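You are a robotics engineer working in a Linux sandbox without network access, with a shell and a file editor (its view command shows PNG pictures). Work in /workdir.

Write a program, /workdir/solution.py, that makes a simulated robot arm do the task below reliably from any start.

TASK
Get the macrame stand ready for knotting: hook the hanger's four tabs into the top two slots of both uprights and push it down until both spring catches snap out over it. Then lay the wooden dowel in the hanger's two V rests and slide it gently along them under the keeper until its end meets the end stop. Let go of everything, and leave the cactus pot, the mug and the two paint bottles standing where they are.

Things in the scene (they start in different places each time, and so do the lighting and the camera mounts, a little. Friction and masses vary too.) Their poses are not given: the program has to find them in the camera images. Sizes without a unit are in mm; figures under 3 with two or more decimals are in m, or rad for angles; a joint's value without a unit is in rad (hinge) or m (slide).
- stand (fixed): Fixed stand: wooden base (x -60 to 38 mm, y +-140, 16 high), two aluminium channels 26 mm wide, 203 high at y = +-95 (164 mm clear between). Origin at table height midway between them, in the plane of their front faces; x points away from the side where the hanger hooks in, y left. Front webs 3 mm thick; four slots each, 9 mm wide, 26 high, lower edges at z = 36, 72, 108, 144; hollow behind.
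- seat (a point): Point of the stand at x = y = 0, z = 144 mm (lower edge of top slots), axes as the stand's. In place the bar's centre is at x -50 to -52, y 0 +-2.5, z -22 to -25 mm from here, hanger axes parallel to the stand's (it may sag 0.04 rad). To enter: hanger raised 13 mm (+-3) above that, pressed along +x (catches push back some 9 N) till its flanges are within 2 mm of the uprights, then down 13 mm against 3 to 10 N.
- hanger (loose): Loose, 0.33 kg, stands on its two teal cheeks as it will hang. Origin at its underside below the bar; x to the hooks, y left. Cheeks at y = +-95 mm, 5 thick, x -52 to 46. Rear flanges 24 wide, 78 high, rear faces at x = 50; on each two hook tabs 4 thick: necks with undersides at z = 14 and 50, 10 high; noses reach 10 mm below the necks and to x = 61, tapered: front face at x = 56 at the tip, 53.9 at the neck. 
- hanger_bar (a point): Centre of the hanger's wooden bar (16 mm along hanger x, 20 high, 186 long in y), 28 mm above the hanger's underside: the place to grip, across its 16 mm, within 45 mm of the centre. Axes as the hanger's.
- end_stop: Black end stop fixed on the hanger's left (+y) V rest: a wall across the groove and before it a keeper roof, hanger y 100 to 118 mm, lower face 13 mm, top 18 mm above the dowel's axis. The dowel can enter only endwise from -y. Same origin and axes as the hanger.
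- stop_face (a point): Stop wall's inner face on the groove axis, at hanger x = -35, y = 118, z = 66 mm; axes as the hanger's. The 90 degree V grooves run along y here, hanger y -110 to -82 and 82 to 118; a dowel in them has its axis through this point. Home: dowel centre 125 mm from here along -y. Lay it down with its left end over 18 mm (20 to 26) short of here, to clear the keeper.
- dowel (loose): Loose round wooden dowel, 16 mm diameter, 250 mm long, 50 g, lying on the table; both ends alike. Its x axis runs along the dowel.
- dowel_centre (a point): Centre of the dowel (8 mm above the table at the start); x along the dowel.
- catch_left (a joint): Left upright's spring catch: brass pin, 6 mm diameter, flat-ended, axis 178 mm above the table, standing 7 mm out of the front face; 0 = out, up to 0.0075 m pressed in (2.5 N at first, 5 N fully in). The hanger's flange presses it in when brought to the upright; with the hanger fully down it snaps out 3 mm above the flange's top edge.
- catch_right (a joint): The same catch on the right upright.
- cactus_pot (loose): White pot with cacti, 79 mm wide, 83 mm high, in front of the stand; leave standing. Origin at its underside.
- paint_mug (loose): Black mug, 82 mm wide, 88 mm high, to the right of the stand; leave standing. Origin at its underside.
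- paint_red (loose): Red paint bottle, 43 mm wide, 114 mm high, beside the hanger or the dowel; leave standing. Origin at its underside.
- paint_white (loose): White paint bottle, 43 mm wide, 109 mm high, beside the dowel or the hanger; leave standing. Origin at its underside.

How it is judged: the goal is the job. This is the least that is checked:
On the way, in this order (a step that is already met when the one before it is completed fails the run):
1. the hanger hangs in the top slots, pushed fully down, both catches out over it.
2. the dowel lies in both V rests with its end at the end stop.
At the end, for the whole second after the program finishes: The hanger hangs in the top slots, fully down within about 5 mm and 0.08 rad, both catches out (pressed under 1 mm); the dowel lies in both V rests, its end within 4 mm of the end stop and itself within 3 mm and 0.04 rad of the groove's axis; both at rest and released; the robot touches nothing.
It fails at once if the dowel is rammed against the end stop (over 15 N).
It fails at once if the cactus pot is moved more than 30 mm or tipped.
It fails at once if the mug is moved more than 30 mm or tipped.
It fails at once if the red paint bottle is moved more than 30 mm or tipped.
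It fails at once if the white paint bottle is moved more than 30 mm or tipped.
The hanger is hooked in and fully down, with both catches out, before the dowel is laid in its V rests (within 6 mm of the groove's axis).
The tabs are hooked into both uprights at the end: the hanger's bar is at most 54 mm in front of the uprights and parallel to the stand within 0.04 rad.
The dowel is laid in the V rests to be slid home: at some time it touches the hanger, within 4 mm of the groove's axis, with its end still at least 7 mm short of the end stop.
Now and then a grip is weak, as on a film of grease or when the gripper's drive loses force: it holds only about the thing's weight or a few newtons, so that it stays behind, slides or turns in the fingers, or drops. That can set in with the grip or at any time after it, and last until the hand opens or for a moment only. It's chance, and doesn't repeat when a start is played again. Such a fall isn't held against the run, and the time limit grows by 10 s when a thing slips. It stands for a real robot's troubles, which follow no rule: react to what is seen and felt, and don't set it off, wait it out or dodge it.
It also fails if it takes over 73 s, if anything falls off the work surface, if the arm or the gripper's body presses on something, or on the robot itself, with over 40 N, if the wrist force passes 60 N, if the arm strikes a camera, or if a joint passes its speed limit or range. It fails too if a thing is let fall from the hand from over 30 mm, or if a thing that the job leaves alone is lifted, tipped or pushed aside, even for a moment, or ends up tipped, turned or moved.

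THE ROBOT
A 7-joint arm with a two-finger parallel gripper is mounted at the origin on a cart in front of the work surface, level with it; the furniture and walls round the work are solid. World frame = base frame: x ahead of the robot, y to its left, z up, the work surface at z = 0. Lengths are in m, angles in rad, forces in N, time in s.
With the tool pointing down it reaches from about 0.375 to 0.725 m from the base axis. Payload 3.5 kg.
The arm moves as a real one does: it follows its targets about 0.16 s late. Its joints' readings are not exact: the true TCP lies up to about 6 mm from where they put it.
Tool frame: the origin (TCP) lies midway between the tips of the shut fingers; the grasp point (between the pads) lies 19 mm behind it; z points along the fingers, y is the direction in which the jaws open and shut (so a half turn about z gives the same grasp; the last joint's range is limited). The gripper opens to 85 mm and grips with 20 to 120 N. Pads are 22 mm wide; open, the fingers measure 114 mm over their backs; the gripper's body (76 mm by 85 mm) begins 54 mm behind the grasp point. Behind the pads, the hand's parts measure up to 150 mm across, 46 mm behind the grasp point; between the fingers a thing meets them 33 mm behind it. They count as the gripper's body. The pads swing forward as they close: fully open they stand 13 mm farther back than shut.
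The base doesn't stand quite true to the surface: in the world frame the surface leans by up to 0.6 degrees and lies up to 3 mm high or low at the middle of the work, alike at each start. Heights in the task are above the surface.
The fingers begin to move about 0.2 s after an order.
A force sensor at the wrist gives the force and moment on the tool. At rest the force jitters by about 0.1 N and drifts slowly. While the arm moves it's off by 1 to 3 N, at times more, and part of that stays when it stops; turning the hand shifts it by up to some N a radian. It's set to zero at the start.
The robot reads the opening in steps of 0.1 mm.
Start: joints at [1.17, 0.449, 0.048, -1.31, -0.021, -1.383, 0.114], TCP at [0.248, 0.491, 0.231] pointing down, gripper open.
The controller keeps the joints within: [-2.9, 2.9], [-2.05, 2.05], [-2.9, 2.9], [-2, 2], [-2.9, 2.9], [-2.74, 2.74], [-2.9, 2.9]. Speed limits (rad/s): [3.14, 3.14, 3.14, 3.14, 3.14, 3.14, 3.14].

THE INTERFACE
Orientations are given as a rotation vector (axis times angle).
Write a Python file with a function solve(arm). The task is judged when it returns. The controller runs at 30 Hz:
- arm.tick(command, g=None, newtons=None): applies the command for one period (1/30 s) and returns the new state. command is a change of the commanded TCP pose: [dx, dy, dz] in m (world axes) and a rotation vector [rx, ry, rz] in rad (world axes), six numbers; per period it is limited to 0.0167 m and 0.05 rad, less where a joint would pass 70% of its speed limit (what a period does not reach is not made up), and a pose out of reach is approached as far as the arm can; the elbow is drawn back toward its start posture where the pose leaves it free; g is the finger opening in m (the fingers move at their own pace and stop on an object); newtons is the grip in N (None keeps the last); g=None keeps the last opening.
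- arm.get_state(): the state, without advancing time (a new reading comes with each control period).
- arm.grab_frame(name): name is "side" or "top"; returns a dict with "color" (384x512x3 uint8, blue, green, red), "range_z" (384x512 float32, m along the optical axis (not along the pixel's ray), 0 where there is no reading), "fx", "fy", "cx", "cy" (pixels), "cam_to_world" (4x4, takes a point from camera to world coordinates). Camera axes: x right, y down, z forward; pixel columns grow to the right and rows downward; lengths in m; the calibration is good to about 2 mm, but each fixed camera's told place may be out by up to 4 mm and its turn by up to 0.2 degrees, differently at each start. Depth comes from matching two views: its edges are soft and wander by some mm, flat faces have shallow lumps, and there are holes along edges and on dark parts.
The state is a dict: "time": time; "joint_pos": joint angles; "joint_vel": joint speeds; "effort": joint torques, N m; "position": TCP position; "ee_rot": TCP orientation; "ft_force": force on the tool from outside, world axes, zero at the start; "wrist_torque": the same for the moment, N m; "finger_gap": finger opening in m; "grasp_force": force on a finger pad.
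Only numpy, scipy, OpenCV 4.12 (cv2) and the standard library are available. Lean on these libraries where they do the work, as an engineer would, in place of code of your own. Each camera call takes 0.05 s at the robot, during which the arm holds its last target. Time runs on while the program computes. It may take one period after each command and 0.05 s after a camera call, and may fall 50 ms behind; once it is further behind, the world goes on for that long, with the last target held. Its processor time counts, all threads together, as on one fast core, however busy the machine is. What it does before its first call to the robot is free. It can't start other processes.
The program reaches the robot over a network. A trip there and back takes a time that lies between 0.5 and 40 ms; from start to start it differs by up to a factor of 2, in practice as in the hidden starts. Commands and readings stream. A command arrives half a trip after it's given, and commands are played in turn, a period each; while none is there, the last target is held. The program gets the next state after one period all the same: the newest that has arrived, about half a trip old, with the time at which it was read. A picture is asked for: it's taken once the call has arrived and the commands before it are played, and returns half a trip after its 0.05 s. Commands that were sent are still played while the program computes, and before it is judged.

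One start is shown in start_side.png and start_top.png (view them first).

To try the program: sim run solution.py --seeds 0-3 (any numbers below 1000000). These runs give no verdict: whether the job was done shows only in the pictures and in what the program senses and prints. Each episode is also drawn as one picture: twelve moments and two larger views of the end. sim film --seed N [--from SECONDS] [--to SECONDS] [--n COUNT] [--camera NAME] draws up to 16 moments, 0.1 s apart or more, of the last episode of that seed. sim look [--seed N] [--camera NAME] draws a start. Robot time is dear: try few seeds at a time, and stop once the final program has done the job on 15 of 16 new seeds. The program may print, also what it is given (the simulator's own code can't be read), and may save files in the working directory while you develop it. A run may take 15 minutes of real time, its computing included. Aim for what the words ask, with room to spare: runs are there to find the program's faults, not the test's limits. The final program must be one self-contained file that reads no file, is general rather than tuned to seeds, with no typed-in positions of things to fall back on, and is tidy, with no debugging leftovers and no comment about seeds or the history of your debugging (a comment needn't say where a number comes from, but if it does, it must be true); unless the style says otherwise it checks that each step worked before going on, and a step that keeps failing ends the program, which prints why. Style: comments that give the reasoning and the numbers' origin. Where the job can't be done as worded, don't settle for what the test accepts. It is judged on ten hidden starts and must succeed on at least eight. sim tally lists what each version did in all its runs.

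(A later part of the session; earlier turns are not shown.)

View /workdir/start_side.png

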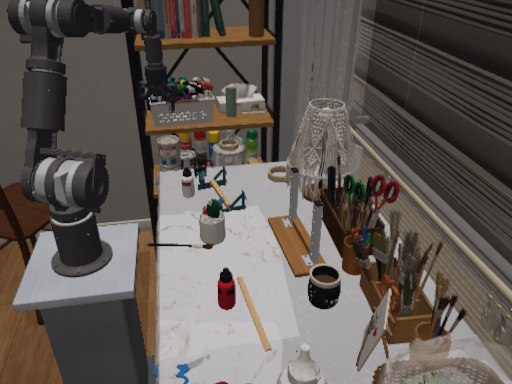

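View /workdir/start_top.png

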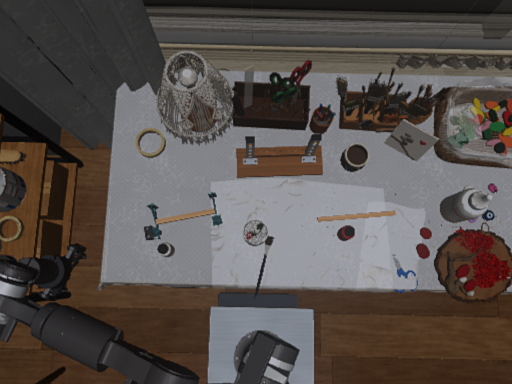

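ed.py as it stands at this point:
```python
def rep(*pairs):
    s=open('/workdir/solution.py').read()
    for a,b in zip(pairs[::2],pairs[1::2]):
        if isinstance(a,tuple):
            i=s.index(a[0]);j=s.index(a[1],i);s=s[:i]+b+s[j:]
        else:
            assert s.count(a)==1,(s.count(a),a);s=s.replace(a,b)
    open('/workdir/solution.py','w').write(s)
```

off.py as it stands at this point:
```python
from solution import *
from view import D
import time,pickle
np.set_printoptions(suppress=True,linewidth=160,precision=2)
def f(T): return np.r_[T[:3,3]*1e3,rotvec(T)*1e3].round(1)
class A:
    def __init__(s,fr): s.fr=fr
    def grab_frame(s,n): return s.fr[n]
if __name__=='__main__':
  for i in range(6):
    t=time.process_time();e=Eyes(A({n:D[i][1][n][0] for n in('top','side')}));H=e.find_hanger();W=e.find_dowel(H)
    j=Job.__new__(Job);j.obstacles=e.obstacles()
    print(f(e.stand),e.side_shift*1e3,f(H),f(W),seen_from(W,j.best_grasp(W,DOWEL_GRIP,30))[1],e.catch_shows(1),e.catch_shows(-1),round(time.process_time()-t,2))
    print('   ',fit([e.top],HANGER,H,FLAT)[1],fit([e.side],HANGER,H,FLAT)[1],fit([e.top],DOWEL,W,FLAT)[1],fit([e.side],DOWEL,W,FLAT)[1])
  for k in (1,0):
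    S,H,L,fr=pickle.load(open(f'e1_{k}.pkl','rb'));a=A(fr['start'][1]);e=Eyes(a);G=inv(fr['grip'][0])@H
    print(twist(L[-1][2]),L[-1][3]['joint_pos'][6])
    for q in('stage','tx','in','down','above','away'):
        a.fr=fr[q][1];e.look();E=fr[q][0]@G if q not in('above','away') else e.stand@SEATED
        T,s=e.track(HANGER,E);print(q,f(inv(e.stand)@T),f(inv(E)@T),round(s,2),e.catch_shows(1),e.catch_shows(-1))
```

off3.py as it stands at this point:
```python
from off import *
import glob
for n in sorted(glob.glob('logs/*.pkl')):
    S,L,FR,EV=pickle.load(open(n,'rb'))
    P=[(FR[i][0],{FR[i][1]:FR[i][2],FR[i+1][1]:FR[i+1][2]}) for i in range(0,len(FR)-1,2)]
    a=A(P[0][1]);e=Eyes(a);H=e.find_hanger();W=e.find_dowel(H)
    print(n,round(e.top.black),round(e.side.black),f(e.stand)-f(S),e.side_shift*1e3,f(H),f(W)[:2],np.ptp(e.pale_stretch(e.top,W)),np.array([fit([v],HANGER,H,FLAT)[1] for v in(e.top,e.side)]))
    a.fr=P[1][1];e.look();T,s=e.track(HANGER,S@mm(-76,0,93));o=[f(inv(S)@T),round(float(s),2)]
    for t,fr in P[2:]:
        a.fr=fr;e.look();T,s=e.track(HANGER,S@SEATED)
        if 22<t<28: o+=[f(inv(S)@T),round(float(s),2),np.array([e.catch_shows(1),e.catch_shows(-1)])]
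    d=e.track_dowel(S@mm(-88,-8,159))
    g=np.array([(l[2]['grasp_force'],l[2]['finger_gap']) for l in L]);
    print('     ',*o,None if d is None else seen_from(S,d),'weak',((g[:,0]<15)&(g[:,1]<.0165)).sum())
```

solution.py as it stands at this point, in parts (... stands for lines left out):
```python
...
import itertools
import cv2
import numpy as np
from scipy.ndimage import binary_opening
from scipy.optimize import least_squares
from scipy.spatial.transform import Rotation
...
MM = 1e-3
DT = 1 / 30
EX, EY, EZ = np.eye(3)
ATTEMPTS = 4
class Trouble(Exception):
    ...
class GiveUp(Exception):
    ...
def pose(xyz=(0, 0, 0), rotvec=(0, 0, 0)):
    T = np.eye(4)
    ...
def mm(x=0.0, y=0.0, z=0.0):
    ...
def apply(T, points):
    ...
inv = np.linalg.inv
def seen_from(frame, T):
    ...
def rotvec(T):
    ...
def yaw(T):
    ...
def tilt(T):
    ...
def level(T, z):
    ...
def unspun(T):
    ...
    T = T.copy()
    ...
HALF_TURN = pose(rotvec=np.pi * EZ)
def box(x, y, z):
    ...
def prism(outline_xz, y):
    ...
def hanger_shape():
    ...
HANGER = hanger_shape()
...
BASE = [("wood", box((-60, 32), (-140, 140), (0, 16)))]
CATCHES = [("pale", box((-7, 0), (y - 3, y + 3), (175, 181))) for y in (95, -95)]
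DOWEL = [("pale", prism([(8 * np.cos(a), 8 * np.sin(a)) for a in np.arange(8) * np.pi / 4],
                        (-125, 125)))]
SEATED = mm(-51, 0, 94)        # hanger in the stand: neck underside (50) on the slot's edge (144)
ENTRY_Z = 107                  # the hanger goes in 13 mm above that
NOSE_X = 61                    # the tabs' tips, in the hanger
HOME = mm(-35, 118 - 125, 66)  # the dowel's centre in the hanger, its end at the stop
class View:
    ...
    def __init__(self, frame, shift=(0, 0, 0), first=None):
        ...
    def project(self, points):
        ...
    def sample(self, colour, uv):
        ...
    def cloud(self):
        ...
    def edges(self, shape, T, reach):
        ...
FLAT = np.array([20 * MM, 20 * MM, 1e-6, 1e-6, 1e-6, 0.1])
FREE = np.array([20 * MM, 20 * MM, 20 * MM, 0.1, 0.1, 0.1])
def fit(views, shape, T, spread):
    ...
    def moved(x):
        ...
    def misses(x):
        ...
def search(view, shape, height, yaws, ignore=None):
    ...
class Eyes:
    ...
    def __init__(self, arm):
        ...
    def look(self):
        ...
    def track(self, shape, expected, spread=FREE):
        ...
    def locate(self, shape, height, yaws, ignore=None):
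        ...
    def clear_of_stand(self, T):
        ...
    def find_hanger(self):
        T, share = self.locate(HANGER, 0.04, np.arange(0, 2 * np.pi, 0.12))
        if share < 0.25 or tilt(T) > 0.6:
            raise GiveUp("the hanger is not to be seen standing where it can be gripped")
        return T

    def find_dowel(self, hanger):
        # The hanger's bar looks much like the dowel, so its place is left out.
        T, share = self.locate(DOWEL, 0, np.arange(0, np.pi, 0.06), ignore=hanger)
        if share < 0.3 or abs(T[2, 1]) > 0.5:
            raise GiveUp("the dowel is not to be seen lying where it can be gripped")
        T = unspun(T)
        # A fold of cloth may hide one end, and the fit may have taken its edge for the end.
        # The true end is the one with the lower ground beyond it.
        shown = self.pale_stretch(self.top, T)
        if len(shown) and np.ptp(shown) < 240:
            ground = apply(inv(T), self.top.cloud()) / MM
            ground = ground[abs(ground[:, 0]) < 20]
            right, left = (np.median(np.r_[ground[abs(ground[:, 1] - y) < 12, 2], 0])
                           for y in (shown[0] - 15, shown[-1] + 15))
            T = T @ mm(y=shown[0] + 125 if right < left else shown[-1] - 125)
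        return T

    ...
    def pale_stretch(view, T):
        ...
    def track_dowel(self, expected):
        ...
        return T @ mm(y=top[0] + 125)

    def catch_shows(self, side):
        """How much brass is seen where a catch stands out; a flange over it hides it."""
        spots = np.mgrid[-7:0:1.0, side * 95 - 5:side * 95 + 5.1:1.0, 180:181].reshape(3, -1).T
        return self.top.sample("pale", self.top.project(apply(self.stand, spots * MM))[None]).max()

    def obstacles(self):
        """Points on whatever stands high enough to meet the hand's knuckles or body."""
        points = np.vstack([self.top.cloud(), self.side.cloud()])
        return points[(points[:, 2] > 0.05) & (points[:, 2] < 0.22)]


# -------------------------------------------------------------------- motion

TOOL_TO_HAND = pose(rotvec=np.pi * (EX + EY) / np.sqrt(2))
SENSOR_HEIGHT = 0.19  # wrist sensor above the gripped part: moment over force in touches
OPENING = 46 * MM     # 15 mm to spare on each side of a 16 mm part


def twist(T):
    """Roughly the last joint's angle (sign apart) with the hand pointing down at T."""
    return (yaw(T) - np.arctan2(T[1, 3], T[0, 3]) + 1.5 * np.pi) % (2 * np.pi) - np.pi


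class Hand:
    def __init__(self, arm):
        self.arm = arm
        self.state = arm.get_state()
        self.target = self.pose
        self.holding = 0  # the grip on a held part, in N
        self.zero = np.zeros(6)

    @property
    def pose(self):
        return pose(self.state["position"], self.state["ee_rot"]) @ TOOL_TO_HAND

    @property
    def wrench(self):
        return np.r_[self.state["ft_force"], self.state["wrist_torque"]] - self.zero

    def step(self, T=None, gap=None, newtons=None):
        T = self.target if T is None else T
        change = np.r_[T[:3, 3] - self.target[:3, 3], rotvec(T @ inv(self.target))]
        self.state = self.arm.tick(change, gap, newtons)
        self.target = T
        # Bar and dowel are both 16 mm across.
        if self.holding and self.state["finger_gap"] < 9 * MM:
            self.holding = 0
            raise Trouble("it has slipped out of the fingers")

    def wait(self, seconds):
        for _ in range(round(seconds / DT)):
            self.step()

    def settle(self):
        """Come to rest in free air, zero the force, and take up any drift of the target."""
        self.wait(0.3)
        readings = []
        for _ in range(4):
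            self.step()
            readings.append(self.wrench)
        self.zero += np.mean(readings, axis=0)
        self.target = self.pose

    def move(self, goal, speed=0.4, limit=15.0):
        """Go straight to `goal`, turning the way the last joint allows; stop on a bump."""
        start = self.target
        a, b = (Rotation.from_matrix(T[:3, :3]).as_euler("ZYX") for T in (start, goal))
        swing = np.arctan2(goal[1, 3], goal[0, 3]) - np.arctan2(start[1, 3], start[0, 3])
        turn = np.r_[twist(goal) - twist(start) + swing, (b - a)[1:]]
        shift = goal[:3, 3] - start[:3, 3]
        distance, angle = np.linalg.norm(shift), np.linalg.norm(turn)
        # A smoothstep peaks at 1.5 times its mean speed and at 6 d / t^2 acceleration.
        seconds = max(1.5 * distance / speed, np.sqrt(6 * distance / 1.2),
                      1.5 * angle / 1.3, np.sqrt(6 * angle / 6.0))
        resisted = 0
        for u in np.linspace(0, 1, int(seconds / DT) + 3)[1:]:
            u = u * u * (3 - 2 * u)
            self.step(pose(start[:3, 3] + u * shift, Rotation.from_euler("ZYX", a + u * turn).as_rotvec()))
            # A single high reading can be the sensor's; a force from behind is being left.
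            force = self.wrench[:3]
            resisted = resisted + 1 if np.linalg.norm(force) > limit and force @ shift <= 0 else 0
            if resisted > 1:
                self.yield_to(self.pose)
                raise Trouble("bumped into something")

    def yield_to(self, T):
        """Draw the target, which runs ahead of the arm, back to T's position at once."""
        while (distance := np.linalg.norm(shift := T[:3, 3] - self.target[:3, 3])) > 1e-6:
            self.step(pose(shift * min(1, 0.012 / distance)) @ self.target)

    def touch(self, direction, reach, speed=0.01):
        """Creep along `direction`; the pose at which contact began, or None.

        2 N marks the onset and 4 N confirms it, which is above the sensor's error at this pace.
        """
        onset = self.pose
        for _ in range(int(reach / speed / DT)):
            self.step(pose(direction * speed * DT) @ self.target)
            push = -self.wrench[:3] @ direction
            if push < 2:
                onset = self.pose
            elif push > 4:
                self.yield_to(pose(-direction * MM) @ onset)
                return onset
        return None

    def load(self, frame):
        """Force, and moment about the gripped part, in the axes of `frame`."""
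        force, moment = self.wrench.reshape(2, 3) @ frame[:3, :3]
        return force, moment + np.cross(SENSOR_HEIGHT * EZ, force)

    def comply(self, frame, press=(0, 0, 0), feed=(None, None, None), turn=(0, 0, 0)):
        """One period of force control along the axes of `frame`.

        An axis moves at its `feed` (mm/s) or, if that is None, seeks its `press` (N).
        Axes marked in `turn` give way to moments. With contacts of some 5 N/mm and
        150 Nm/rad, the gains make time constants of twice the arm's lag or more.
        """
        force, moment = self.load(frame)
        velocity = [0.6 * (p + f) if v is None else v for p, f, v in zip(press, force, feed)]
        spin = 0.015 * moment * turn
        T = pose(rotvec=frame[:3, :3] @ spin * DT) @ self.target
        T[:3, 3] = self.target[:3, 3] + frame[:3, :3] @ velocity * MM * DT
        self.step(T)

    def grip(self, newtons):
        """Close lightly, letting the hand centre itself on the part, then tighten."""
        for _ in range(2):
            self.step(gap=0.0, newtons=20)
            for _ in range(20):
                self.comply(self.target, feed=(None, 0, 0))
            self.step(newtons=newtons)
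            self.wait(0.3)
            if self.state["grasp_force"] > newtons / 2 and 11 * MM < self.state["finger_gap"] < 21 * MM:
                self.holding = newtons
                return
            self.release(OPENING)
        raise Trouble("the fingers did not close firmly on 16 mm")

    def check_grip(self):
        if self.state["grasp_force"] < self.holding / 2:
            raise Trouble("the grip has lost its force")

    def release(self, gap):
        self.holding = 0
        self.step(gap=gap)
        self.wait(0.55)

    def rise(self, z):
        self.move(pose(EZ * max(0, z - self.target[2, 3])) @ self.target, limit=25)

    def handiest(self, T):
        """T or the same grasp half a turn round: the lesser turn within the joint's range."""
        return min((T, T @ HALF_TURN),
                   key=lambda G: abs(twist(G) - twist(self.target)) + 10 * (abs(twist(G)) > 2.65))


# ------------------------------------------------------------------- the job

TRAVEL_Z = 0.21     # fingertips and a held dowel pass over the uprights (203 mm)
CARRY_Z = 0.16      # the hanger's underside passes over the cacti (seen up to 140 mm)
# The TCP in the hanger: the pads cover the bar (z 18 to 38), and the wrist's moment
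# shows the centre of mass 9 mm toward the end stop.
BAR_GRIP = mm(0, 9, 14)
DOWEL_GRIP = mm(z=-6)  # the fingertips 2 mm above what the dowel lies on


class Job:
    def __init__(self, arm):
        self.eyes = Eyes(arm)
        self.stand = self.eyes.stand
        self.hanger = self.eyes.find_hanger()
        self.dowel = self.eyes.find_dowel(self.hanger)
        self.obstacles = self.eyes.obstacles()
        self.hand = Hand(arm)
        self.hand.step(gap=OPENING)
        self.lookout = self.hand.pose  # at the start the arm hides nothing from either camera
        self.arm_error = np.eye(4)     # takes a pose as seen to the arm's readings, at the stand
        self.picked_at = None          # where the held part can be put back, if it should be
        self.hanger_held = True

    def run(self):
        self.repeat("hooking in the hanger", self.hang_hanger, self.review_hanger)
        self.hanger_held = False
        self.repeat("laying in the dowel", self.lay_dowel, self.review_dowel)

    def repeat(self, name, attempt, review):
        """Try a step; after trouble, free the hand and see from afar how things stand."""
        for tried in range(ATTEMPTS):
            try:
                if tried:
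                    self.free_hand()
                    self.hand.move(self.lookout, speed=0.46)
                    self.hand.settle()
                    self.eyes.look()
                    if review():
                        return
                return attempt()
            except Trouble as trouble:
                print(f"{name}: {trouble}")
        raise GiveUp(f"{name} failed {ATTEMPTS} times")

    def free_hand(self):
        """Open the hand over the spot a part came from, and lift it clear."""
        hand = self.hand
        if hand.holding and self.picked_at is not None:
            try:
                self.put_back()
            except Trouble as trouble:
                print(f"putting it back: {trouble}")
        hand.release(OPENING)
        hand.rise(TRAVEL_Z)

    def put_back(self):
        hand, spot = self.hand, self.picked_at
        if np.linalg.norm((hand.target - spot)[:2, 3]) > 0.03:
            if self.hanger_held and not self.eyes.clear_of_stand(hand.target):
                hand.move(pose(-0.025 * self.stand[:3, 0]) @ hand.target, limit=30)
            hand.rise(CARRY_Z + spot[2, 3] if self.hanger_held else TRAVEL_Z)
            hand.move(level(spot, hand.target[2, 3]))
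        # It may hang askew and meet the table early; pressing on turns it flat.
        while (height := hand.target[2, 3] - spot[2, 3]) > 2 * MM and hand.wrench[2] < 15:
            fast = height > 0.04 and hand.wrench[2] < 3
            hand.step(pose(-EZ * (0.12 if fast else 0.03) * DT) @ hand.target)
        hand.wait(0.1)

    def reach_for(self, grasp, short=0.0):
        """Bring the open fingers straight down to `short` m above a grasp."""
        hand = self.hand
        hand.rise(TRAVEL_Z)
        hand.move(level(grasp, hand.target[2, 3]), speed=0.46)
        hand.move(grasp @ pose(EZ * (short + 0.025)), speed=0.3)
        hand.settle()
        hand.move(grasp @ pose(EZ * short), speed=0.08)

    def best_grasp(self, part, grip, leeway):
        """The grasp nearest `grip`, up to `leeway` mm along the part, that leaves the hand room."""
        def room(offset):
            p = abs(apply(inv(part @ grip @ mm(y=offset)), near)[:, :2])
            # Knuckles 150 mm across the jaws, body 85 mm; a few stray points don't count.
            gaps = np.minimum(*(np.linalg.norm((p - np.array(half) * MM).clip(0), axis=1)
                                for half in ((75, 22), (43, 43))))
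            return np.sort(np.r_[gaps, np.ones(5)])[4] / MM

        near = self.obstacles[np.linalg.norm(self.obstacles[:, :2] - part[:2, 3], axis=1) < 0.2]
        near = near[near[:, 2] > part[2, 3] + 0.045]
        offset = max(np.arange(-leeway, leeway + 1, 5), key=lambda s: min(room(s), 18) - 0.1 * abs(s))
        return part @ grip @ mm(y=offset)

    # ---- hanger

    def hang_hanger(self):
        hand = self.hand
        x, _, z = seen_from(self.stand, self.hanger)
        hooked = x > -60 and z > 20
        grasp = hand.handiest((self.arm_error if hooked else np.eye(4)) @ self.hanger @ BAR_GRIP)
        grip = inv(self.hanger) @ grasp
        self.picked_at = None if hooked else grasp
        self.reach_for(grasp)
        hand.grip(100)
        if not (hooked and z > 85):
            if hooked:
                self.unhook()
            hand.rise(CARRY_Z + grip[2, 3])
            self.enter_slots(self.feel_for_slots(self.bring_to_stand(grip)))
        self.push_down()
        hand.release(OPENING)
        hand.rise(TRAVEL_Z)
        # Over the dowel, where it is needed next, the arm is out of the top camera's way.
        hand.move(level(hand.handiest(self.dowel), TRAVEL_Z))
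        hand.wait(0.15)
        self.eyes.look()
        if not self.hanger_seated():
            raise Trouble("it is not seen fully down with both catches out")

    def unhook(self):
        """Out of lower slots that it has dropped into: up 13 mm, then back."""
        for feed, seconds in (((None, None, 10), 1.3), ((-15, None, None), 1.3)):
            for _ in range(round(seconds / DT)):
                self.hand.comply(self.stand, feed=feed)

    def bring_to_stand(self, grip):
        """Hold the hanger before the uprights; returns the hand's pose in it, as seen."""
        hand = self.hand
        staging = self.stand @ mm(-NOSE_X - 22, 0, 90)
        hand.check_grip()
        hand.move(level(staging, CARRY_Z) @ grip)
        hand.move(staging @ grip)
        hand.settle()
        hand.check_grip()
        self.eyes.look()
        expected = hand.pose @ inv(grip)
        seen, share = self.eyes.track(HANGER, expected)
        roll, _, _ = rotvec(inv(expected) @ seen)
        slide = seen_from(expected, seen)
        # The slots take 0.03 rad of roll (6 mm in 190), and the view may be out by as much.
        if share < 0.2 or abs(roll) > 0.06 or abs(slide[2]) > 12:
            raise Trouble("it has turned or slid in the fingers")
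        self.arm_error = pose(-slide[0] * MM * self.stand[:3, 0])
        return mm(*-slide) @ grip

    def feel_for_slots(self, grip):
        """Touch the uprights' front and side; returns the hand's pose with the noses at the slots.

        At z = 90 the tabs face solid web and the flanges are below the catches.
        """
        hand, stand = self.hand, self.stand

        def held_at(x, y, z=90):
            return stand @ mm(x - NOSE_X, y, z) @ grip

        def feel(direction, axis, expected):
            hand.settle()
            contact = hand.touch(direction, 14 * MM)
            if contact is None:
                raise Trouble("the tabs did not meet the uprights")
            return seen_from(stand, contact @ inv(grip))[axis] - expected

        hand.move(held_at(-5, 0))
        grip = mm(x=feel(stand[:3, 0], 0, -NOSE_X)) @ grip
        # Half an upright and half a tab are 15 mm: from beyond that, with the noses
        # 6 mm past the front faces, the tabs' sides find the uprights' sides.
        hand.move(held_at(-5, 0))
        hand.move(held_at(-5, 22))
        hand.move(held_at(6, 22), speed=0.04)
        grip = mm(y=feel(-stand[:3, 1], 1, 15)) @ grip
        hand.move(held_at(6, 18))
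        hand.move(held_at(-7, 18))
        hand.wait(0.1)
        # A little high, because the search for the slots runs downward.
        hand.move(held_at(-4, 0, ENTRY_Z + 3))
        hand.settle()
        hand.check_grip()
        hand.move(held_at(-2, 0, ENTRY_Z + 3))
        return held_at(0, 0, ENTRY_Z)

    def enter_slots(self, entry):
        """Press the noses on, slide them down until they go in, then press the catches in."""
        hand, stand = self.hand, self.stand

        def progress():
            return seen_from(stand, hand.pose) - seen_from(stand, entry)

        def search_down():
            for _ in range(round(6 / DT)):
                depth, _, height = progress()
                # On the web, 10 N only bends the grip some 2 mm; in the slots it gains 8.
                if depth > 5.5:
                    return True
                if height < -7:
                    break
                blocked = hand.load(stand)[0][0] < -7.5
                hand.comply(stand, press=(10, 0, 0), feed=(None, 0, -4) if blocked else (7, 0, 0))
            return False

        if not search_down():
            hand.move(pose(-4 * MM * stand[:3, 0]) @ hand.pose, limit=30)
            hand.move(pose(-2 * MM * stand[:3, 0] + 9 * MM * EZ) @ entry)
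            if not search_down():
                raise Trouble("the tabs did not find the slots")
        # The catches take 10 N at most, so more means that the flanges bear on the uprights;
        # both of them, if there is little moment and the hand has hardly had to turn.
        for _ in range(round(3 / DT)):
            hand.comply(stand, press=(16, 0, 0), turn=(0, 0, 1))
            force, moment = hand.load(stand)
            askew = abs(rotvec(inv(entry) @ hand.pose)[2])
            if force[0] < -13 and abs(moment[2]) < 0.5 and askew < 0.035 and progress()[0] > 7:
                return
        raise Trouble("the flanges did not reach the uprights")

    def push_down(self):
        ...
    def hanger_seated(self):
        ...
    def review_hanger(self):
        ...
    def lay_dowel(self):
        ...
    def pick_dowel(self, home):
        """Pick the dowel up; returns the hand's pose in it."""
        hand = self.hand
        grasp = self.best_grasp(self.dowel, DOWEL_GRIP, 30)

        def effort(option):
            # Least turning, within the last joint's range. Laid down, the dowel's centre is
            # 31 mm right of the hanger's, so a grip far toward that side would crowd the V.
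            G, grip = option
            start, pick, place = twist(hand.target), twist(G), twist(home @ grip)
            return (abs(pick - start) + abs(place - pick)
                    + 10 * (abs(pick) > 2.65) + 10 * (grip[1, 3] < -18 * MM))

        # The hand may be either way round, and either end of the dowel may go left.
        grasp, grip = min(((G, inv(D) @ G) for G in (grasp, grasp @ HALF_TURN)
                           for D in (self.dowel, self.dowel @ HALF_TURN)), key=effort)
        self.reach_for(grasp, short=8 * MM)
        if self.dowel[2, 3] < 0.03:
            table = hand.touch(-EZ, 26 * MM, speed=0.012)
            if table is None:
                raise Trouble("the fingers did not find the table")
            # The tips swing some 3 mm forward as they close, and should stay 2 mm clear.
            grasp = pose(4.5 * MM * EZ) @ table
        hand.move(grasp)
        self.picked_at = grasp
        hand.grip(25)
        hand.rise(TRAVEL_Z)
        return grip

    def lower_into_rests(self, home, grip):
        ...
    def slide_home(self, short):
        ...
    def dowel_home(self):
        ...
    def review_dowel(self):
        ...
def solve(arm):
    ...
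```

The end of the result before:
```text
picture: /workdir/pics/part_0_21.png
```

```bash
cd /workdir; python3 - <<'E'
from ed import rep
rep('''            self.enter_slots(self.feel_for_slots(self.bring_to_stand(grip)))
''','''            grip, seen_in_hand = self.bring_to_stand(grip)
            entry = self.feel_for_slots(grip)
            # Slots leave the tabs 2.5 mm to each side and 6 mm in height, which over
            # 190 mm is 0.03 rad of roll. Beyond that, what was felt no longer holds.
            self.see_held_hanger(hand.pose @ seen_in_hand, shift=3.5, roll=0.03)
            self.enter_slots(entry)
''',
('    def bring_to_stand','    def feel_for_slots'),'''    def see_held_hanger(self, expected, shift, roll):
        """Where the hanger is, if within `shift` mm and `roll` rad of where it should be."""
        self.hand.check_grip()
        self.eyes.look()
        seen, share = self.eyes.track(HANGER, expected)
        if (share < 0.2 or abs(rotvec(inv(expected) @ seen)[0]) > roll
                or abs(seen_from(expected, seen)[1:]).max() > shift):
            raise Trouble("it has turned or slid in the fingers")
        return seen

    def bring_to_stand(self, grip):
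        """Hold the hanger before the uprights; returns hand in hanger and hanger in hand, as seen."""
        hand = self.hand
        staging = self.stand @ mm(-NOSE_X - 22, 0, 90)
        hand.check_grip()
        hand.move(level(staging, CARRY_Z) @ grip)
        hand.move(staging @ grip)
        hand.settle()
        # This first look also holds the errors of arm and cameras, so the limits are wide.
        expected = hand.pose @ inv(grip)
        seen = self.see_held_hanger(expected, shift=18, roll=0.06)
        slide = seen_from(expected, seen)
        if slide[2] < -9:
            raise Trouble("it has sunk to the fingertips")
        # The jaws centre the bar, so across them all of the difference is such error.
        self.arm_error = pose(-slide[0] * MM * self.stand[:3, 0])
        return mm(*-slide) @ grip, inv(hand.pose) @ seen

''',
'''        hand.settle()
        hand.check_grip()
        hand.move(held_at(-2, 0, ENTRY_Z + 3))
''','''        hand.settle()
''',
'''        if not search_down():
            hand.move(pose(-4''','''        hand.move(pose((3 * EZ - 2 * stand[:3, 0]) * MM) @ entry)
        if not search_down():
            hand.move(pose(-4''',
'''            hand.move(pose(-2 * MM * stand[:3, 0] + 9 * MM * EZ) @ entry)''','''            hand.move(pose((9 * EZ - 2 * stand[:3, 0]) * MM) @ entry)''',
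'''(0.12 if fast else 0.03) * DT) @ hand.target)
        hand.wait(0.1)
''','''(0.12 if fast else 0.025) * DT) @ hand.target)
        if hand.wrench[2] >= 15:
            hand.yield_to(hand.pose)
''')
E
cat > inj.sh <<'E'
#!/bin/bash
cd /workdir; cat solution.py devtail.py | sed "s/^_INJ=None/_INJ=($2)/" > inj.py; sim run inj.py --seeds $1 | grep -v -e catch_sh -e touch -e best_ | cut -c1-160
E
chmod +x inj.sh; ./inj.sh 19 "'bring_to_stand',0.7,.024,12"; ./inj.sh 22 "'feel_for_slots',0.1,.024,12"; ./inj.sh 23 "'lower_into_rests',0.6,.024,12"; ./inj.sh 15 "'lower_into_rests',2.1,.024,12"
```

```text
seed 19: stopped at 29.90 s: the arm or the gripper's body pressed on something with over 40 N (gripper body on cactus_pot_c8) (29.9 s, 1.98 s of it while the p
  peaks (forces smoothed over 0.04 s; joint_speed as a share of its limit): {'wrist_N': 42.88, 'joint_speed': 0.66}
  printed:
    hooking in the hanger: it has slipped out of the fingers
    hooking in the hanger: the fingers did not close firmly on 16 mm
    LOG 801263
      0.0 locate (([ 456.1,  279.8,    0. ,    0. ,   -0. , -278.5]), 0.58)
      0.0 locate (([ 425.9, -264.2,    8. ,    0. ,   -0. ,  131.9]), 0.99)
      6.8 INJECT
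     10.9 track ('H', ([-50.7,   8.9,  91. , -94.9,  21.2, 103.3]), ([  0.3,   8.9,  -3. , -94.9,  21.2, 103.3]), 0.02)
     10.9 track ('H', ([-142.8,   26.2,   24.5,   98.9, -474.6,  -33.7]), ([   9.4,    1.2,   24.5,  116.2, -470.6,   38.3]), 0.28)
     10.9 track ('H', ([-156.8,   27.6,   25.9,  145. ,    8.2,    9.5]), ([ -1. ,   1.3,   1.9, 144.6,  13.5,  82.8]), 0.27)
     10.9 track ('H', ([-160.3,   20.3,   62.9,   11.1,  -80.6,   -9.5]), ([ -0.2,  -6.5,  14.9,  14. , -80.1,  63.9]), 0.28)
     10.9 track ('H', ([-165.6,   36.4,   80. ,   13.5,   21.7,  -29.1]), ([-2.9,  8.8,  8. , 12.7, 22.2, 44.3]), 0.25)
     10.9 track ('H', ([-168.2,   21.2,   90.6,    6.6,   48.1,  -13.8]), ([-0.6, -6.8, -5.4,  4.8, 48.4, 59.6]), 0.24)
     10.9 track ('H', ([-163.1,   20.8,  107.9, -169.6, -225.2,  -26.7]), ([   8.3,   -7.1,  -12.1, -161.3, -231.3,   46.3]), 0.22)
     10.9 track ('H', ([-167.4,   21.1,  124.1, -293.2, -149.8,  -38.9]), ([   7.7,   -7.4,  -19.9, -287.5, -160.5,   33.8]), 0.22)
     10.9 track ('H', ([-174.6,   33.6,  196.8,  198.4, -294.1,   -9.6]), ([   3.3,    4.2,   28.8,  209.1, -286.7,   63.1]), 0.19)
     10.9 locate (([454.3,  12.1,  62.9,  14. , -80.1,  63.9]), 0.28)
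     10.9 locate (([ 425.9, -264.1,    8. ,    0. ,   -0. ,  132.3]), 0.99)
     24.8 track ('H', ([-50.9,   0.1,  97.7,  -6.1,   6.4, 118.4]), ([  0.1,   0.1,   3.7,  -6.1,   6.4, 118.4]), 0.01)
     24.8 track ('H', ([-133.6,   26.2,   28.9,  136.4, -468.1,  -19.7]), ([  10.2,   -3.4,   28.9,  125.5, -471.2,  -65.3]), 0.29)
     24.8 track ('H', ([-141.8,   34.6,   44.4,  -16.2, -268.2,   -8.3]), ([   6.2,    4.7,   20.4,  -22.4, -267.8,  -54.6]), 0.26)
     24.8 track ('H', ([-149.3,   35.1,   49.2,    1. ,  -26.6,   -0.1]), ([  2.6,   4.9,   1.2,   0.4, -26.6, -46.6]), 0.24)
     24.8 track ('H', ([-157.1,   37.4,   81.7,   11.2,   66.2,  -17.3]), ([ -1.3,   6.8,   9.7,  12.7,  65.9, -63.8]), 0.25)
     24.8 track ('H', ([-157.2,   37.5,   81.9,   11.1,   67.8,  -18. ]), ([  2.4,   6.3, -14.1,  12.7,  67.5, -64.5]), 0.25)
     24.8 track ('H', ([-161.9,   20.5,  116. , -249.3,   45.2,  -53. ]), ([   0.8,  -11.2,   -4. , -248.3,   51.1,  -99.4]), 0.23)
     24.8 track ('H', ([-156.7,   20.5,  128.3, -291.3, -203.8,  -23.5]), ([   9.8,  -12. ,  -15.7, -296. , -197. ,  -69.5]), 0.22)
     24.8 track ('H', ([-167. ,   31.3,  179.6,  102.3, -145.1,    1.1]), ([   3.9,   -1.4,   11.6,   98.9, -147.4,  -45.4]), 0.21)
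     24.8 locate (([ 480.5,   19.9,   28.9,  153.5, -462.8,   52.3]), 0.29)
     24.8 locate (([ 425.9, -264.1,    8. ,    0. ,   -0. ,  132.4]), 0.99)
seed 19 drawn, picture: /workdir/pics/film_41_19.png
1 run
seed 22: ran (43.98 s, 2.78 s of it while the program computed)
  peaks (forces smoothed over 0.04 s; joint_speed as a share of its limit): {'wrist_N': 10.18, 'joint_speed': 0.57}
  printed:
    hooking in the hanger: it has slipped out of the fingers
    hooking in the hanger: the fingers did not close firmly on 16 mm
    hooking in the hanger: the fingers did not close firmly on 16 mm
    hooking in the hanger: the fingers did not close firmly on 16 mm
    stopped: hooking in the hanger failed 4 times
    LOG 6d2e50
      0.0 locate (([431.1, 275.5,   0. ,   0. ,  -0. , 479.4]), 0.63)
      0.0 locate (([ 436.8, -286.7,    8. ,    0. ,    0. , 1317.5]), 1.0)
      8.3 track ('H', ([-77. ,  -1.4,  93.7,   8.8, -28.6,  -8.5]), ([  5.9,  -1.3,   4.5,   9.2, -29.5,  -8.1]), 0.37)
      8.5 INJECT
     12.9 track ('H', ([ -56. ,   -0.2,  127.1,  -13.4, -174. ,   23.6]), ([  -5. ,   -0.2,   33.1,  -13.4, -174. ,   23.6]), 0.03)
     12.9 track ('H', ([-149.5,   -3.5,   10. ,    5.3,   30.7,    8. ]), ([ -2.7,  -0.2,  10. ,   5.9,  30.6, -35.6]), 0.29)
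     12.9 track ('H', ([-149.5,   -3.5,   10.1,    5.5,   30.5,    7.9]), ([  1.1,  -0.5, -13.9,   6.2,  30.4, -35.6]), 0.29)
     12.9 track ('H', ([-156.2,    5.9,   55.8,   51.8,   23.9,   18.9]), ([ -1.4,   8.8,   7.8,  52.3,  22.8, -24.6]), 0.28)
     12.9 track ('H', ([-162. ,    6. ,   84. ,   23.8,   65.8,   22.8]), ([ -3.5,   8.9,  12. ,  25.2,  65.3, -20.8]), 0.29)
     12.9 track ('H', ([-162.2,    6.1,   84. ,   25.3,   69.4,   23.7]), ([  0.2,   8.7, -12. ,  26.8,  68.8, -19.8]), 0.3)
     12.9 track ('H', ([-157.3,  -11.2,  121.6, -259.2, -313.1,    8.6]), ([   8. ,   -9.1,    1.6, -266. , -307.4,  -34.3]), 0.24)
     12.9 track ('H', ([-156.8,  -10.9,  122.5, -262.3, -338.1,   13.9]), ([  12.3,   -9.3,  -21.5, -269.6, -332.3,  -29. ]), 0.24)
     12.9 track ('H', ([-166.8,  -11.7,  132. , -299.8,  -38.1,  -26.2]), ([   6. ,   -9.9,  -36. , -300.6,  -31.5,  -69.4]), 0.21)
     12.9 locate (([471.6,  20.6,  84. ,  28.3,  68.2, -63. ]), 0.3)
     12.9 locate (([ 436.8, -286.7,    8. ,    0. ,   -0. , 1317.5]), 1.0)
     24.0 track ('H', ([-58.2,  -6.2, 129.9, -17.6,  13.9,  69.1]), ([ -7.2,  -6.2,  35.9, -17.6,  13.9,  69.1]), 0.03)
     24.0 track ('H', ([-138.2,   -3.1,   23.1,   78.6, -438.7,   -5.6]), ([   8.7,   -0.3,   23.1,   69.1, -440.4,  -48.4]), 0.28)
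     24.0 track ('H', ([-149.5,   -3.4,    9.8,    2.4,   31.5,    7.7]), ([  1.2,  -0.4, -14.2,   3. ,  31.4, -35.8]), 0.29)
     24.0 track ('H', ([-156. ,    5.9,   55.4,   50.7,   19.9,   17.4]), ([ -1.2,   8.8,   7.4,  51.1,  18.8, -26.1]), 0.28)
     24.0 track ('H', ([-161.9,    6. ,   84. ,   24.4,   63.5,   23.7]), ([ -3.4,   8.9,  12. ,  25.7,  62.9, -19.8]), 0.3)
     24.0 track ('H', ([-162. ,    6. ,   84. ,   23.6,   64. ,   24.3]), ([  0.4,   8.6, -12. ,  25. ,  63.5, -19.2]), 0.3)
     24.0 track ('H', ([-157.2,  -11.1,  121.5, -259.7, -314.4,    9.7]), ([   8.1,   -9.1,    1.5, -266.5, -308.7,  -33.3]), 0.23)
     24.0 track ('H', ([-156.8,  -11. ,  122.5, -263. , -337.1,   13.2]), ([  12.3,   -9.3,  -21.5, -270.3, -331.3,  -29.7]), 0.24)
     24.0 track ('H', ([-159.2,  -10.8,  130.8, -284.6, -294.5,    8.5]), ([  13.6,   -9.3,  -37.2, -291. , -288.2,  -34.4]), 0.23)
     24.0 locate (([471.8,  20.5,  84. ,  26.3,  62.9, -62.4]), 0.3)
     24.0 locate (([ 436.8, -286.7,    8. ,    0. ,    0. , 1317.8]), 1.0)
     35.1 track ('H', ([-61.3,   1.7, 118.9,  48.8, -43.8,  11.6]), ([-10.3,   1.7,  24.9,  48.8, -43.8,  11.6]), 0.03)
     35.1 track ('H', ([-149.5,   -3.4,    9.9,    5.4,   31.2,    8. ]), ([ -2.6,  -0.1,   9.9,   6.1,  31.1, -35.6]), 0.28)
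     35.1 track ('H', ([-149.5,   -3.2,   10. ,    6.7,   31.3,    7.5]), ([  1.2,  -0.3, -14. ,   7.4,  31.1, -36.1]), 0.29)
     35.1 track ('H', ([-155.8,    5.9,   55.5,   51.4,   15.4,   17. ]), ([ -1. ,   8.8,   7.5,  51.7,  14.3, -26.5]), 0.28)
     35.1 track ('H', ([-162. ,    6. ,   84.2,   23.9,   65.1,   23.8]), ([ -3.5,   8.8,  12.2,  25.3,  64.5, -19.8]), 0.3)
     35.1 track ('H', ([-162.1,    6.1,   84.2,   25.5,   66.7,   24.1]), ([  0.3,   8.6, -11.8,  26.9,  66.2, -19.4]), 0.3)
     35.1 track ('H', ([-157.4,  -11.2,  121.5, -259.8, -307.3,    8.2]), ([   7.9,   -9.2,    1.5, -266.4, -301.6,  -34.7]), 0.24)
     35.1 track ('H', ([-157. ,  -11. ,  122.2, -261.8, -325.5,   11. ]), ([  12.1,   -9.3,  -21.8, -268.9, -319.7,  -31.9]), 0.24)
     35.1 track ('H', ([-158.2,  -10. ,  127.9, -304.3, -315.3,   12.3]), ([  14.7,   -8.6,  -40.1, -311.1, -308.6,  -30.5]), 0.21)
     35.1 locate (([471.7,  20.5,  84.2,  28.3,  65.6, -62.6]), 0.3)
     35.1 locate (([ 436.8, -286.7,    8. ,    0. ,   -0. , 1317.6]), 1.0)
seed 22 drawn, picture: /workdir/pics/film_42_22.png
1 run
seed 23: ran (58.18 s, 0.79 s of it while the program computed)
  peaks (forces smoothed over 0.04 s; joint_speed as a share of its limit): {'wrist_N': 28.55, 'joint_speed': 0.42}
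  printed:
    laying in the dowel: it has slipped out of the fingers
    done: the hanger is hooked in and the dowel is at its stop
    LOG e225bd
      0.0 locate (([ 432.6,  269.6,    0. ,    0. ,   -0. , -444.6]), 0.61)
      0.0 locate (([ 443.7, -272.5,    8. ,   -0. ,    0. ,  621.7]), 1.0)
      8.3 track ('H', ([-76.9,  -4.5,  94. ,   1.5, -48.3,   7.1]), ([  5.6,  -5. ,   4. ,   2.1, -47.2,   4.7]), 0.39)
     14.0 track ('H', ([-66.4,  -0.7, 110. ,  -0.4, -44.3,   8. ]), ([-0.1,  0.3,  0.1, -1.8,  1.1,  3.1]), 0.39)
     19.9 track ('H', ([-52.2,  -0.8,  95.2,   4.2, -45.4,  12.4]), ([ -1.2,  -0.8,  -2.8,   4.2, -45.4,  12.4]), 0.4)
     24.6 track ('H', ([-51.3,  -0.3,  95.1,   7.8, -64.7,   6. ]), ([ -0.3,  -0.3,   1.1,   7.8, -64.7,   6. ]), 0.48)
     31.5 INJECT
     36.5 track ('H', ([-51.4,  -0.3,  94.7,   7.2, -67. ,   9.3]), ([ -0.4,  -0.3,   0.7,   7.2, -67. ,   9.3]), 0.58)
     36.5 track ('D', ([-61. ,   6.1, 158.2,   0. ,   0. ,  -2.7]), ([ 29.9,  14. ,  -0. ,   0. ,   0. , -11.9]), 0.46)
     36.5 track_dowel None
     36.5 track ('D', ([-60.9,   6. , 158.1,   0. ,   0. ,  -2.6]), ([ 29.9,  28.8,  -0. ,   0. ,   0. , -11.7]), 0.46)
     36.5 track_dowel None
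     36.5 locate (([ 434.6,  -70.6,    8. ,   -0. ,    0. , 3082.6]), 0.92)
     47.2 track ('D', ([-90.7, -35.2, 193.1,  -0. ,   0. ,  -2.5]), ([ 0.3, -0.8,  0. , -0. ,  0. , -1.5]), 0.48)
     47.2 track_dowel [ 0.31 -0.29  0.  ]
     49.8 track ('D', ([-89.7, -32.2, 158.2,  -0. ,  -0. ,   0.2]), ([ 1. , -0.1,  0. , -0. , -0. ,  0.2]), 0.57)
     49.8 track_dowel [0.97 0.38 0.  ]
     56.7 track ('D', ([-88.2, -10.1, 158.2,  -0. ,   0. ,   1.3]), ([ 2.4, -2. ,  0. , -0. , -0. , -7.8]), 0.68)
     56.7 track_dowel [ 2.45 -0.04 -0.16]
seed 23 drawn, picture: /workdir/pics/film_43_23.png
1 run
seed 15: ran (47.73 s, 0.57 s of it while the program computed)
  peaks (forces smoothed over 0.04 s; joint_speed as a share of its limit): {'wrist_N': 28.26, 'joint_speed': 0.47}
  printed:
    laying in the dowel: it has slipped out of the fingers
    done: the hanger is hooked in and the dowel is at its stop
    LOG c19c97
      0.0 locate (([429.1, 266.1,   0. ,   0. ,  -0. , -93.5]), 0.59)
      0.0 locate (([ 422.7, -279.8,    8. ,    0. ,    0. ,  123.9]), 1.0)
      8.3 track ('H', ([-74.4,  -4.3,  95.8,  -0.3, -55.6,   1.8]), ([  8.4,  -4.2,   6. ,  -0.2, -55.5,   2.1]), 0.37)
     14.4 track ('H', ([-63.9,  -1.1, 110.1,  -1.4, -58. ,   6.1]), ([-0.3, -0. ,  0.3, -1.2, -4.3,  4. ]), 0.39)
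     19.9 track ('H', ([-50.7,  -2.9,  96.6,   0.6, -51.8,   0.8]), ([  0.3,  -2.9,  -1.4,   0.6, -51.8,   0.8]), 0.38)
     22.7 track ('H', ([-50.3,  -1.2,  95.8,  -0.5, -69.7,  -0.9]), ([  0.7,  -1.2,   1.8,  -0.5, -69.7,  -0.9]), 0.57)
     30.6 track ('D', ([-91.5, -32.1, 195.1,  -0. ,   0. ,  -3.5]), ([-1.3,  2.2,  0. , -0. ,  0. , -3.5]), 0.5)
     30.6 track_dowel [-1.33  2.22 -0.  ]
     30.8 INJECT
     35.1 track ('H', ([-50.2,  -1.3,  96.5,   3.8, -84.7,  -1.4]), ([  0.8,  -1.3,   2.5,   3.8, -84.7,  -1.4]), 0.56)
     35.1 track ('D', ([-89.1, -31.8, 159.2,  -0. ,   0. ,  -3. ]), ([  1.6, -23.3,   0. ,  -0. ,   0. ,  -1.4]), 0.96)
     35.1 track_dowel [  1.6  -22.78  -0.05]
     35.1 track ('D', ([-89.1, -31.7, 159.2,  -0. ,  -0. ,  -3. ]), ([ 1.6, -8.2,  0. , -0. , -0. , -1.4]), 0.96)
     35.1 track_dowel [ 1.61 -7.7  -0.11]
     46.3 track ('D', ([-88.4,  -8.7, 159.2,  -0. ,   0. ,  -8.7]), ([ 2.3, -0.2,  0. , -0. , -0. , -7.1]), 0.62)
     46.3 track_dowel [ 2.25  0.3  -0.19]
seed 15 drawn, picture: /workdir/pics/film_44_15.png
1 run
```

```bash
cd /workdir; python3 - <<'E'
import pickle,cv2,numpy as np
o=[]
for n in('801263','6d2e50'):
    S,L,FR,EV=pickle.load(open(f'logs/{n}.pkl','rb'))
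    F=[f for f in FR if 10<f[0]<14]
    o.append(np.hstack([cv2.resize(F[0][2]['color'][130:240,200:340],None,fx=6,fy=6,interpolation=cv2.INTER_CUBIC),cv2.resize(F[1][2]['color'][175:285,185:335],None,fx=6,fy=6,interpolation=cv2.INTER_CUBIC)]))
cv2.imwrite('v/o.png',np.vstack(o))
E
mkdir -p keep; cp logs/801263.pkl logs/6d2e50.pkl logs/e225bd.pkl keep/; sim film --seed 22 --from 8.6 --to 10.1 --n 12 --camera side
```

View /workdir/v/o.png

```text
picture: /workdir/pics/part_1_22.png
```

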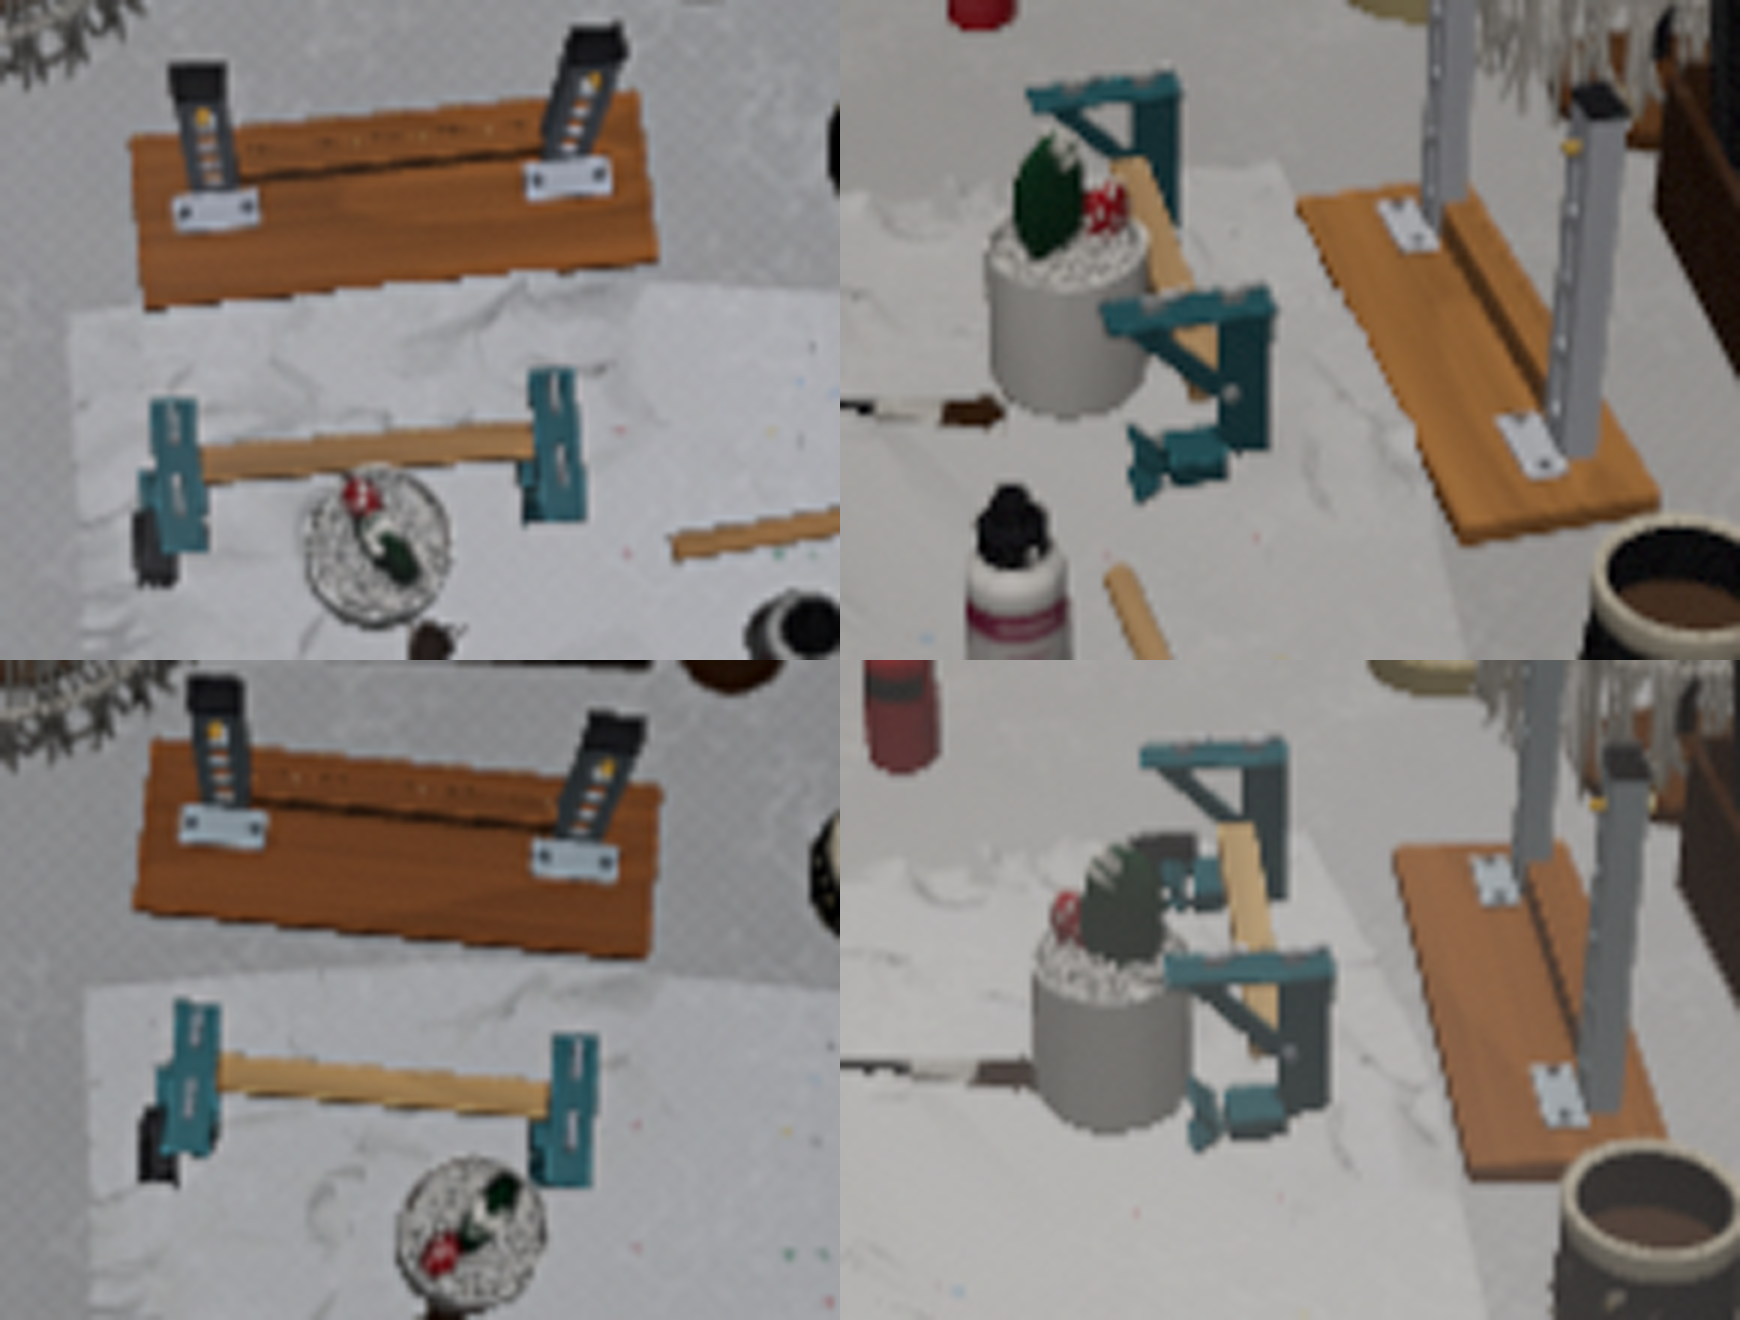

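```bash
cd /workdir; python3 - <<'E'
from ed import rep
rep('''        if share < 0.25 or tilt(T) > 0.6:
            raise GiveUp("the hanger is not to be seen standing where it can be gripped")''',
'''        # Upright, over half of its outline is matched; toppled, about 0.3 is, by chance.
        if share < 0.37 or tilt(T) > 0.6:
            raise GiveUp("the hanger is not seen upright, and I cannot right a toppled one")''',
'if share < 0.3 or abs(T[2, 1]) > 0.5','if share < 0.5 or abs(T[2, 1]) > 0.5',
('    def obstacles(self)','# -------------------------------------------------------------------- motion'),'''    def obstacles(self):
        """Points on whatever stands high enough to meet the hand's knuckles or body."""
        points = np.vstack([self.top.cloud(), self.side.cloud()])
        return points[(points[:, 2] > 0.05) & (points[:, 2] < 0.22)]


''',
('        def room(offset)','    # ---- hanger'),'''        def room(offset):
            p = abs(apply(inv(part @ grip @ mm(y=offset)), near)[:, :2]) / MM
            # Signed gaps to the knuckles (150 mm across the jaws) and the body (85 mm).
            gaps = np.minimum(*(np.linalg.norm(d.clip(0), axis=1) + d.max(1).clip(None, 0)
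                                for d in (p - (75, 22), p - (43, 43))))
            return np.sort(np.r_[gaps, [np.inf] * 5])[4]  # a few stray points don't count

        near = self.obstacles[np.linalg.norm(self.obstacles[:, :2] - part[:2, 3], axis=1) < 0.2]
        near = near[near[:, 2] > part[2, 3] + 0.045]
        offset = max(np.arange(-leeway, leeway + 1, 5),
                     key=lambda s: min(room(s), 18) - (s / 15) ** 2)
        # Soft depth edges swell things by some mm, so a slight overlap is still clear.
        if room(offset) < -5:
            raise GiveUp("there is no room for the hand to grip the part where it lies")
        return part @ grip @ mm(y=offset)

''',
'''        grasp = hand.handiest((self.arm_error if hooked else np.eye(4)) @ self.hanger @ BAR_GRIP)
        grip = inv(self.hanger) @ grasp
''','''        grasp = hand.handiest(self.best_grasp(self.hanger, BAR_GRIP, 30))
        grip = inv(self.hanger) @ grasp
        if not self.eyes.clear_of_stand(grasp):
            grasp = self.arm_error @ grasp
''',
'DOWEL_GRIP, 30)','DOWEL_GRIP, 55)',
'''                    self.eyes.look()
                    if review''','''                    self.eyes.look()
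                    self.obstacles = self.eyes.obstacles()
                    if review''')
E
sed 's/^        if room(offset) < -5:/        print("   room",offset,round(room(offset)),round(room(0)),end="")\n        if room(offset) < -500:/' solution.py > sol_dbg.py
cat > off5.py <<'E'
from off import A,f
from sol_dbg import *
import glob,pickle
for n in sorted(glob.glob('logs/*.pkl'))+glob.glob('keep/*'):
    S,L,FR,EV=pickle.load(open(n,'rb'))
    P=[(FR[i][0],{FR[i][1]:FR[i][2],FR[i+1][1]:FR[i+1][2]}) for i in range(0,len(FR)-1,2)]
    a=A(P[0][1]);e=Eyes(a);j=Job.__new__(Job)
    if 'keep' in n:
        a.fr=[p for t,p in P if (10<t<14 if 'e225' not in n else 36<t<37)][0];e.look()
    j.obstacles=e.obstacles();print(n,end='')
    try:
        H=e.find_hanger();j.best_grasp(H,BAR_GRIP,30);W=e.find_dowel(H);j.best_grasp(W,DOWEL_GRIP,55);print('  ',f(inv(S)@H) if 'keep' in n else '',round(fit([e.top],HANGER,H,FLAT)[1],2))
    except GiveUp as g: print(g)
E
python3 off5.py
```

```text
logs/0a0134.pkl   room 0 19 19   room -35 17 -5    0.54
logs/15e510.pkl   room 0 36 36   room -15 19 9    0.55
logs/2c1a49.pkl   room 0 27 27   room -25 21 1    0.62
logs/3d403f.pkl   room 0 26 26   room 0 29 29    0.63
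logs/5808dd.pkl   room 0 30 30   room 20 19 3    0.63
logs/58394a.pkl   room 0 29 29   room -5 22 17    0.62
logs/5b2580.pkl   room 0 35 35   room 10 22 13    0.61
logs/5d7629.pkl   room 0 29 29   room -15 21 10    0.59
logs/5e70f0.pkl   room 0 33 33   room -25 21 3    0.58
logs/6cc4d0.pkl   room 0 32 32   room -5 18 14    0.6
logs/6d2e50.pkl   room 0 25 25   room -15 18 5    0.63
logs/7c5454.pkl   room -5 20 16   room -10 20 14    0.55
logs/801263.pkl   room 0 27 27   room -5 19 14    0.58
logs/802cf2.pkl   room 0 29 29   room 0 19 19    0.55
logs/9a869d.pkl   room 0 31 31   room -15 18 11    0.58
logs/a4d9b3.pkl   room -5 22 17   room 0 24 24    0.59
logs/a7bcf5.pkl   room -10 23 13   room -25 18 -2    0.56
logs/b2d0e8.pkl   room 0 18 18   room 35 17 -7    0.63
logs/bd0cf8.pkl   room 0 19 19   room -25 20 6    0.57
logs/c19c97.pkl   room 0 27 27   room 0 23 23    0.59
logs/d094cf.pkl   room 0 29 29   room 0 36 36    0.55
logs/d5d1e9.pkl   room 0 36 36   room -20 20 4    0.63
logs/e225bd.pkl   room 0 30 30   room -15 20 10    0.61
logs/e2e6e3.pkl   room 0 31 31   room 0 28 28    0.56
keep/6d2e50.pklthe hanger is not seen upright, and I cannot right a toppled one
keep/e225bd.pkl   room 0 31 31   room 15 16 8   [-51.4  -0.3  94.7   7.  -67.1   9.4] 0.6
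keep/801263.pklthe hanger is not seen upright, and I cannot right a toppled one
```

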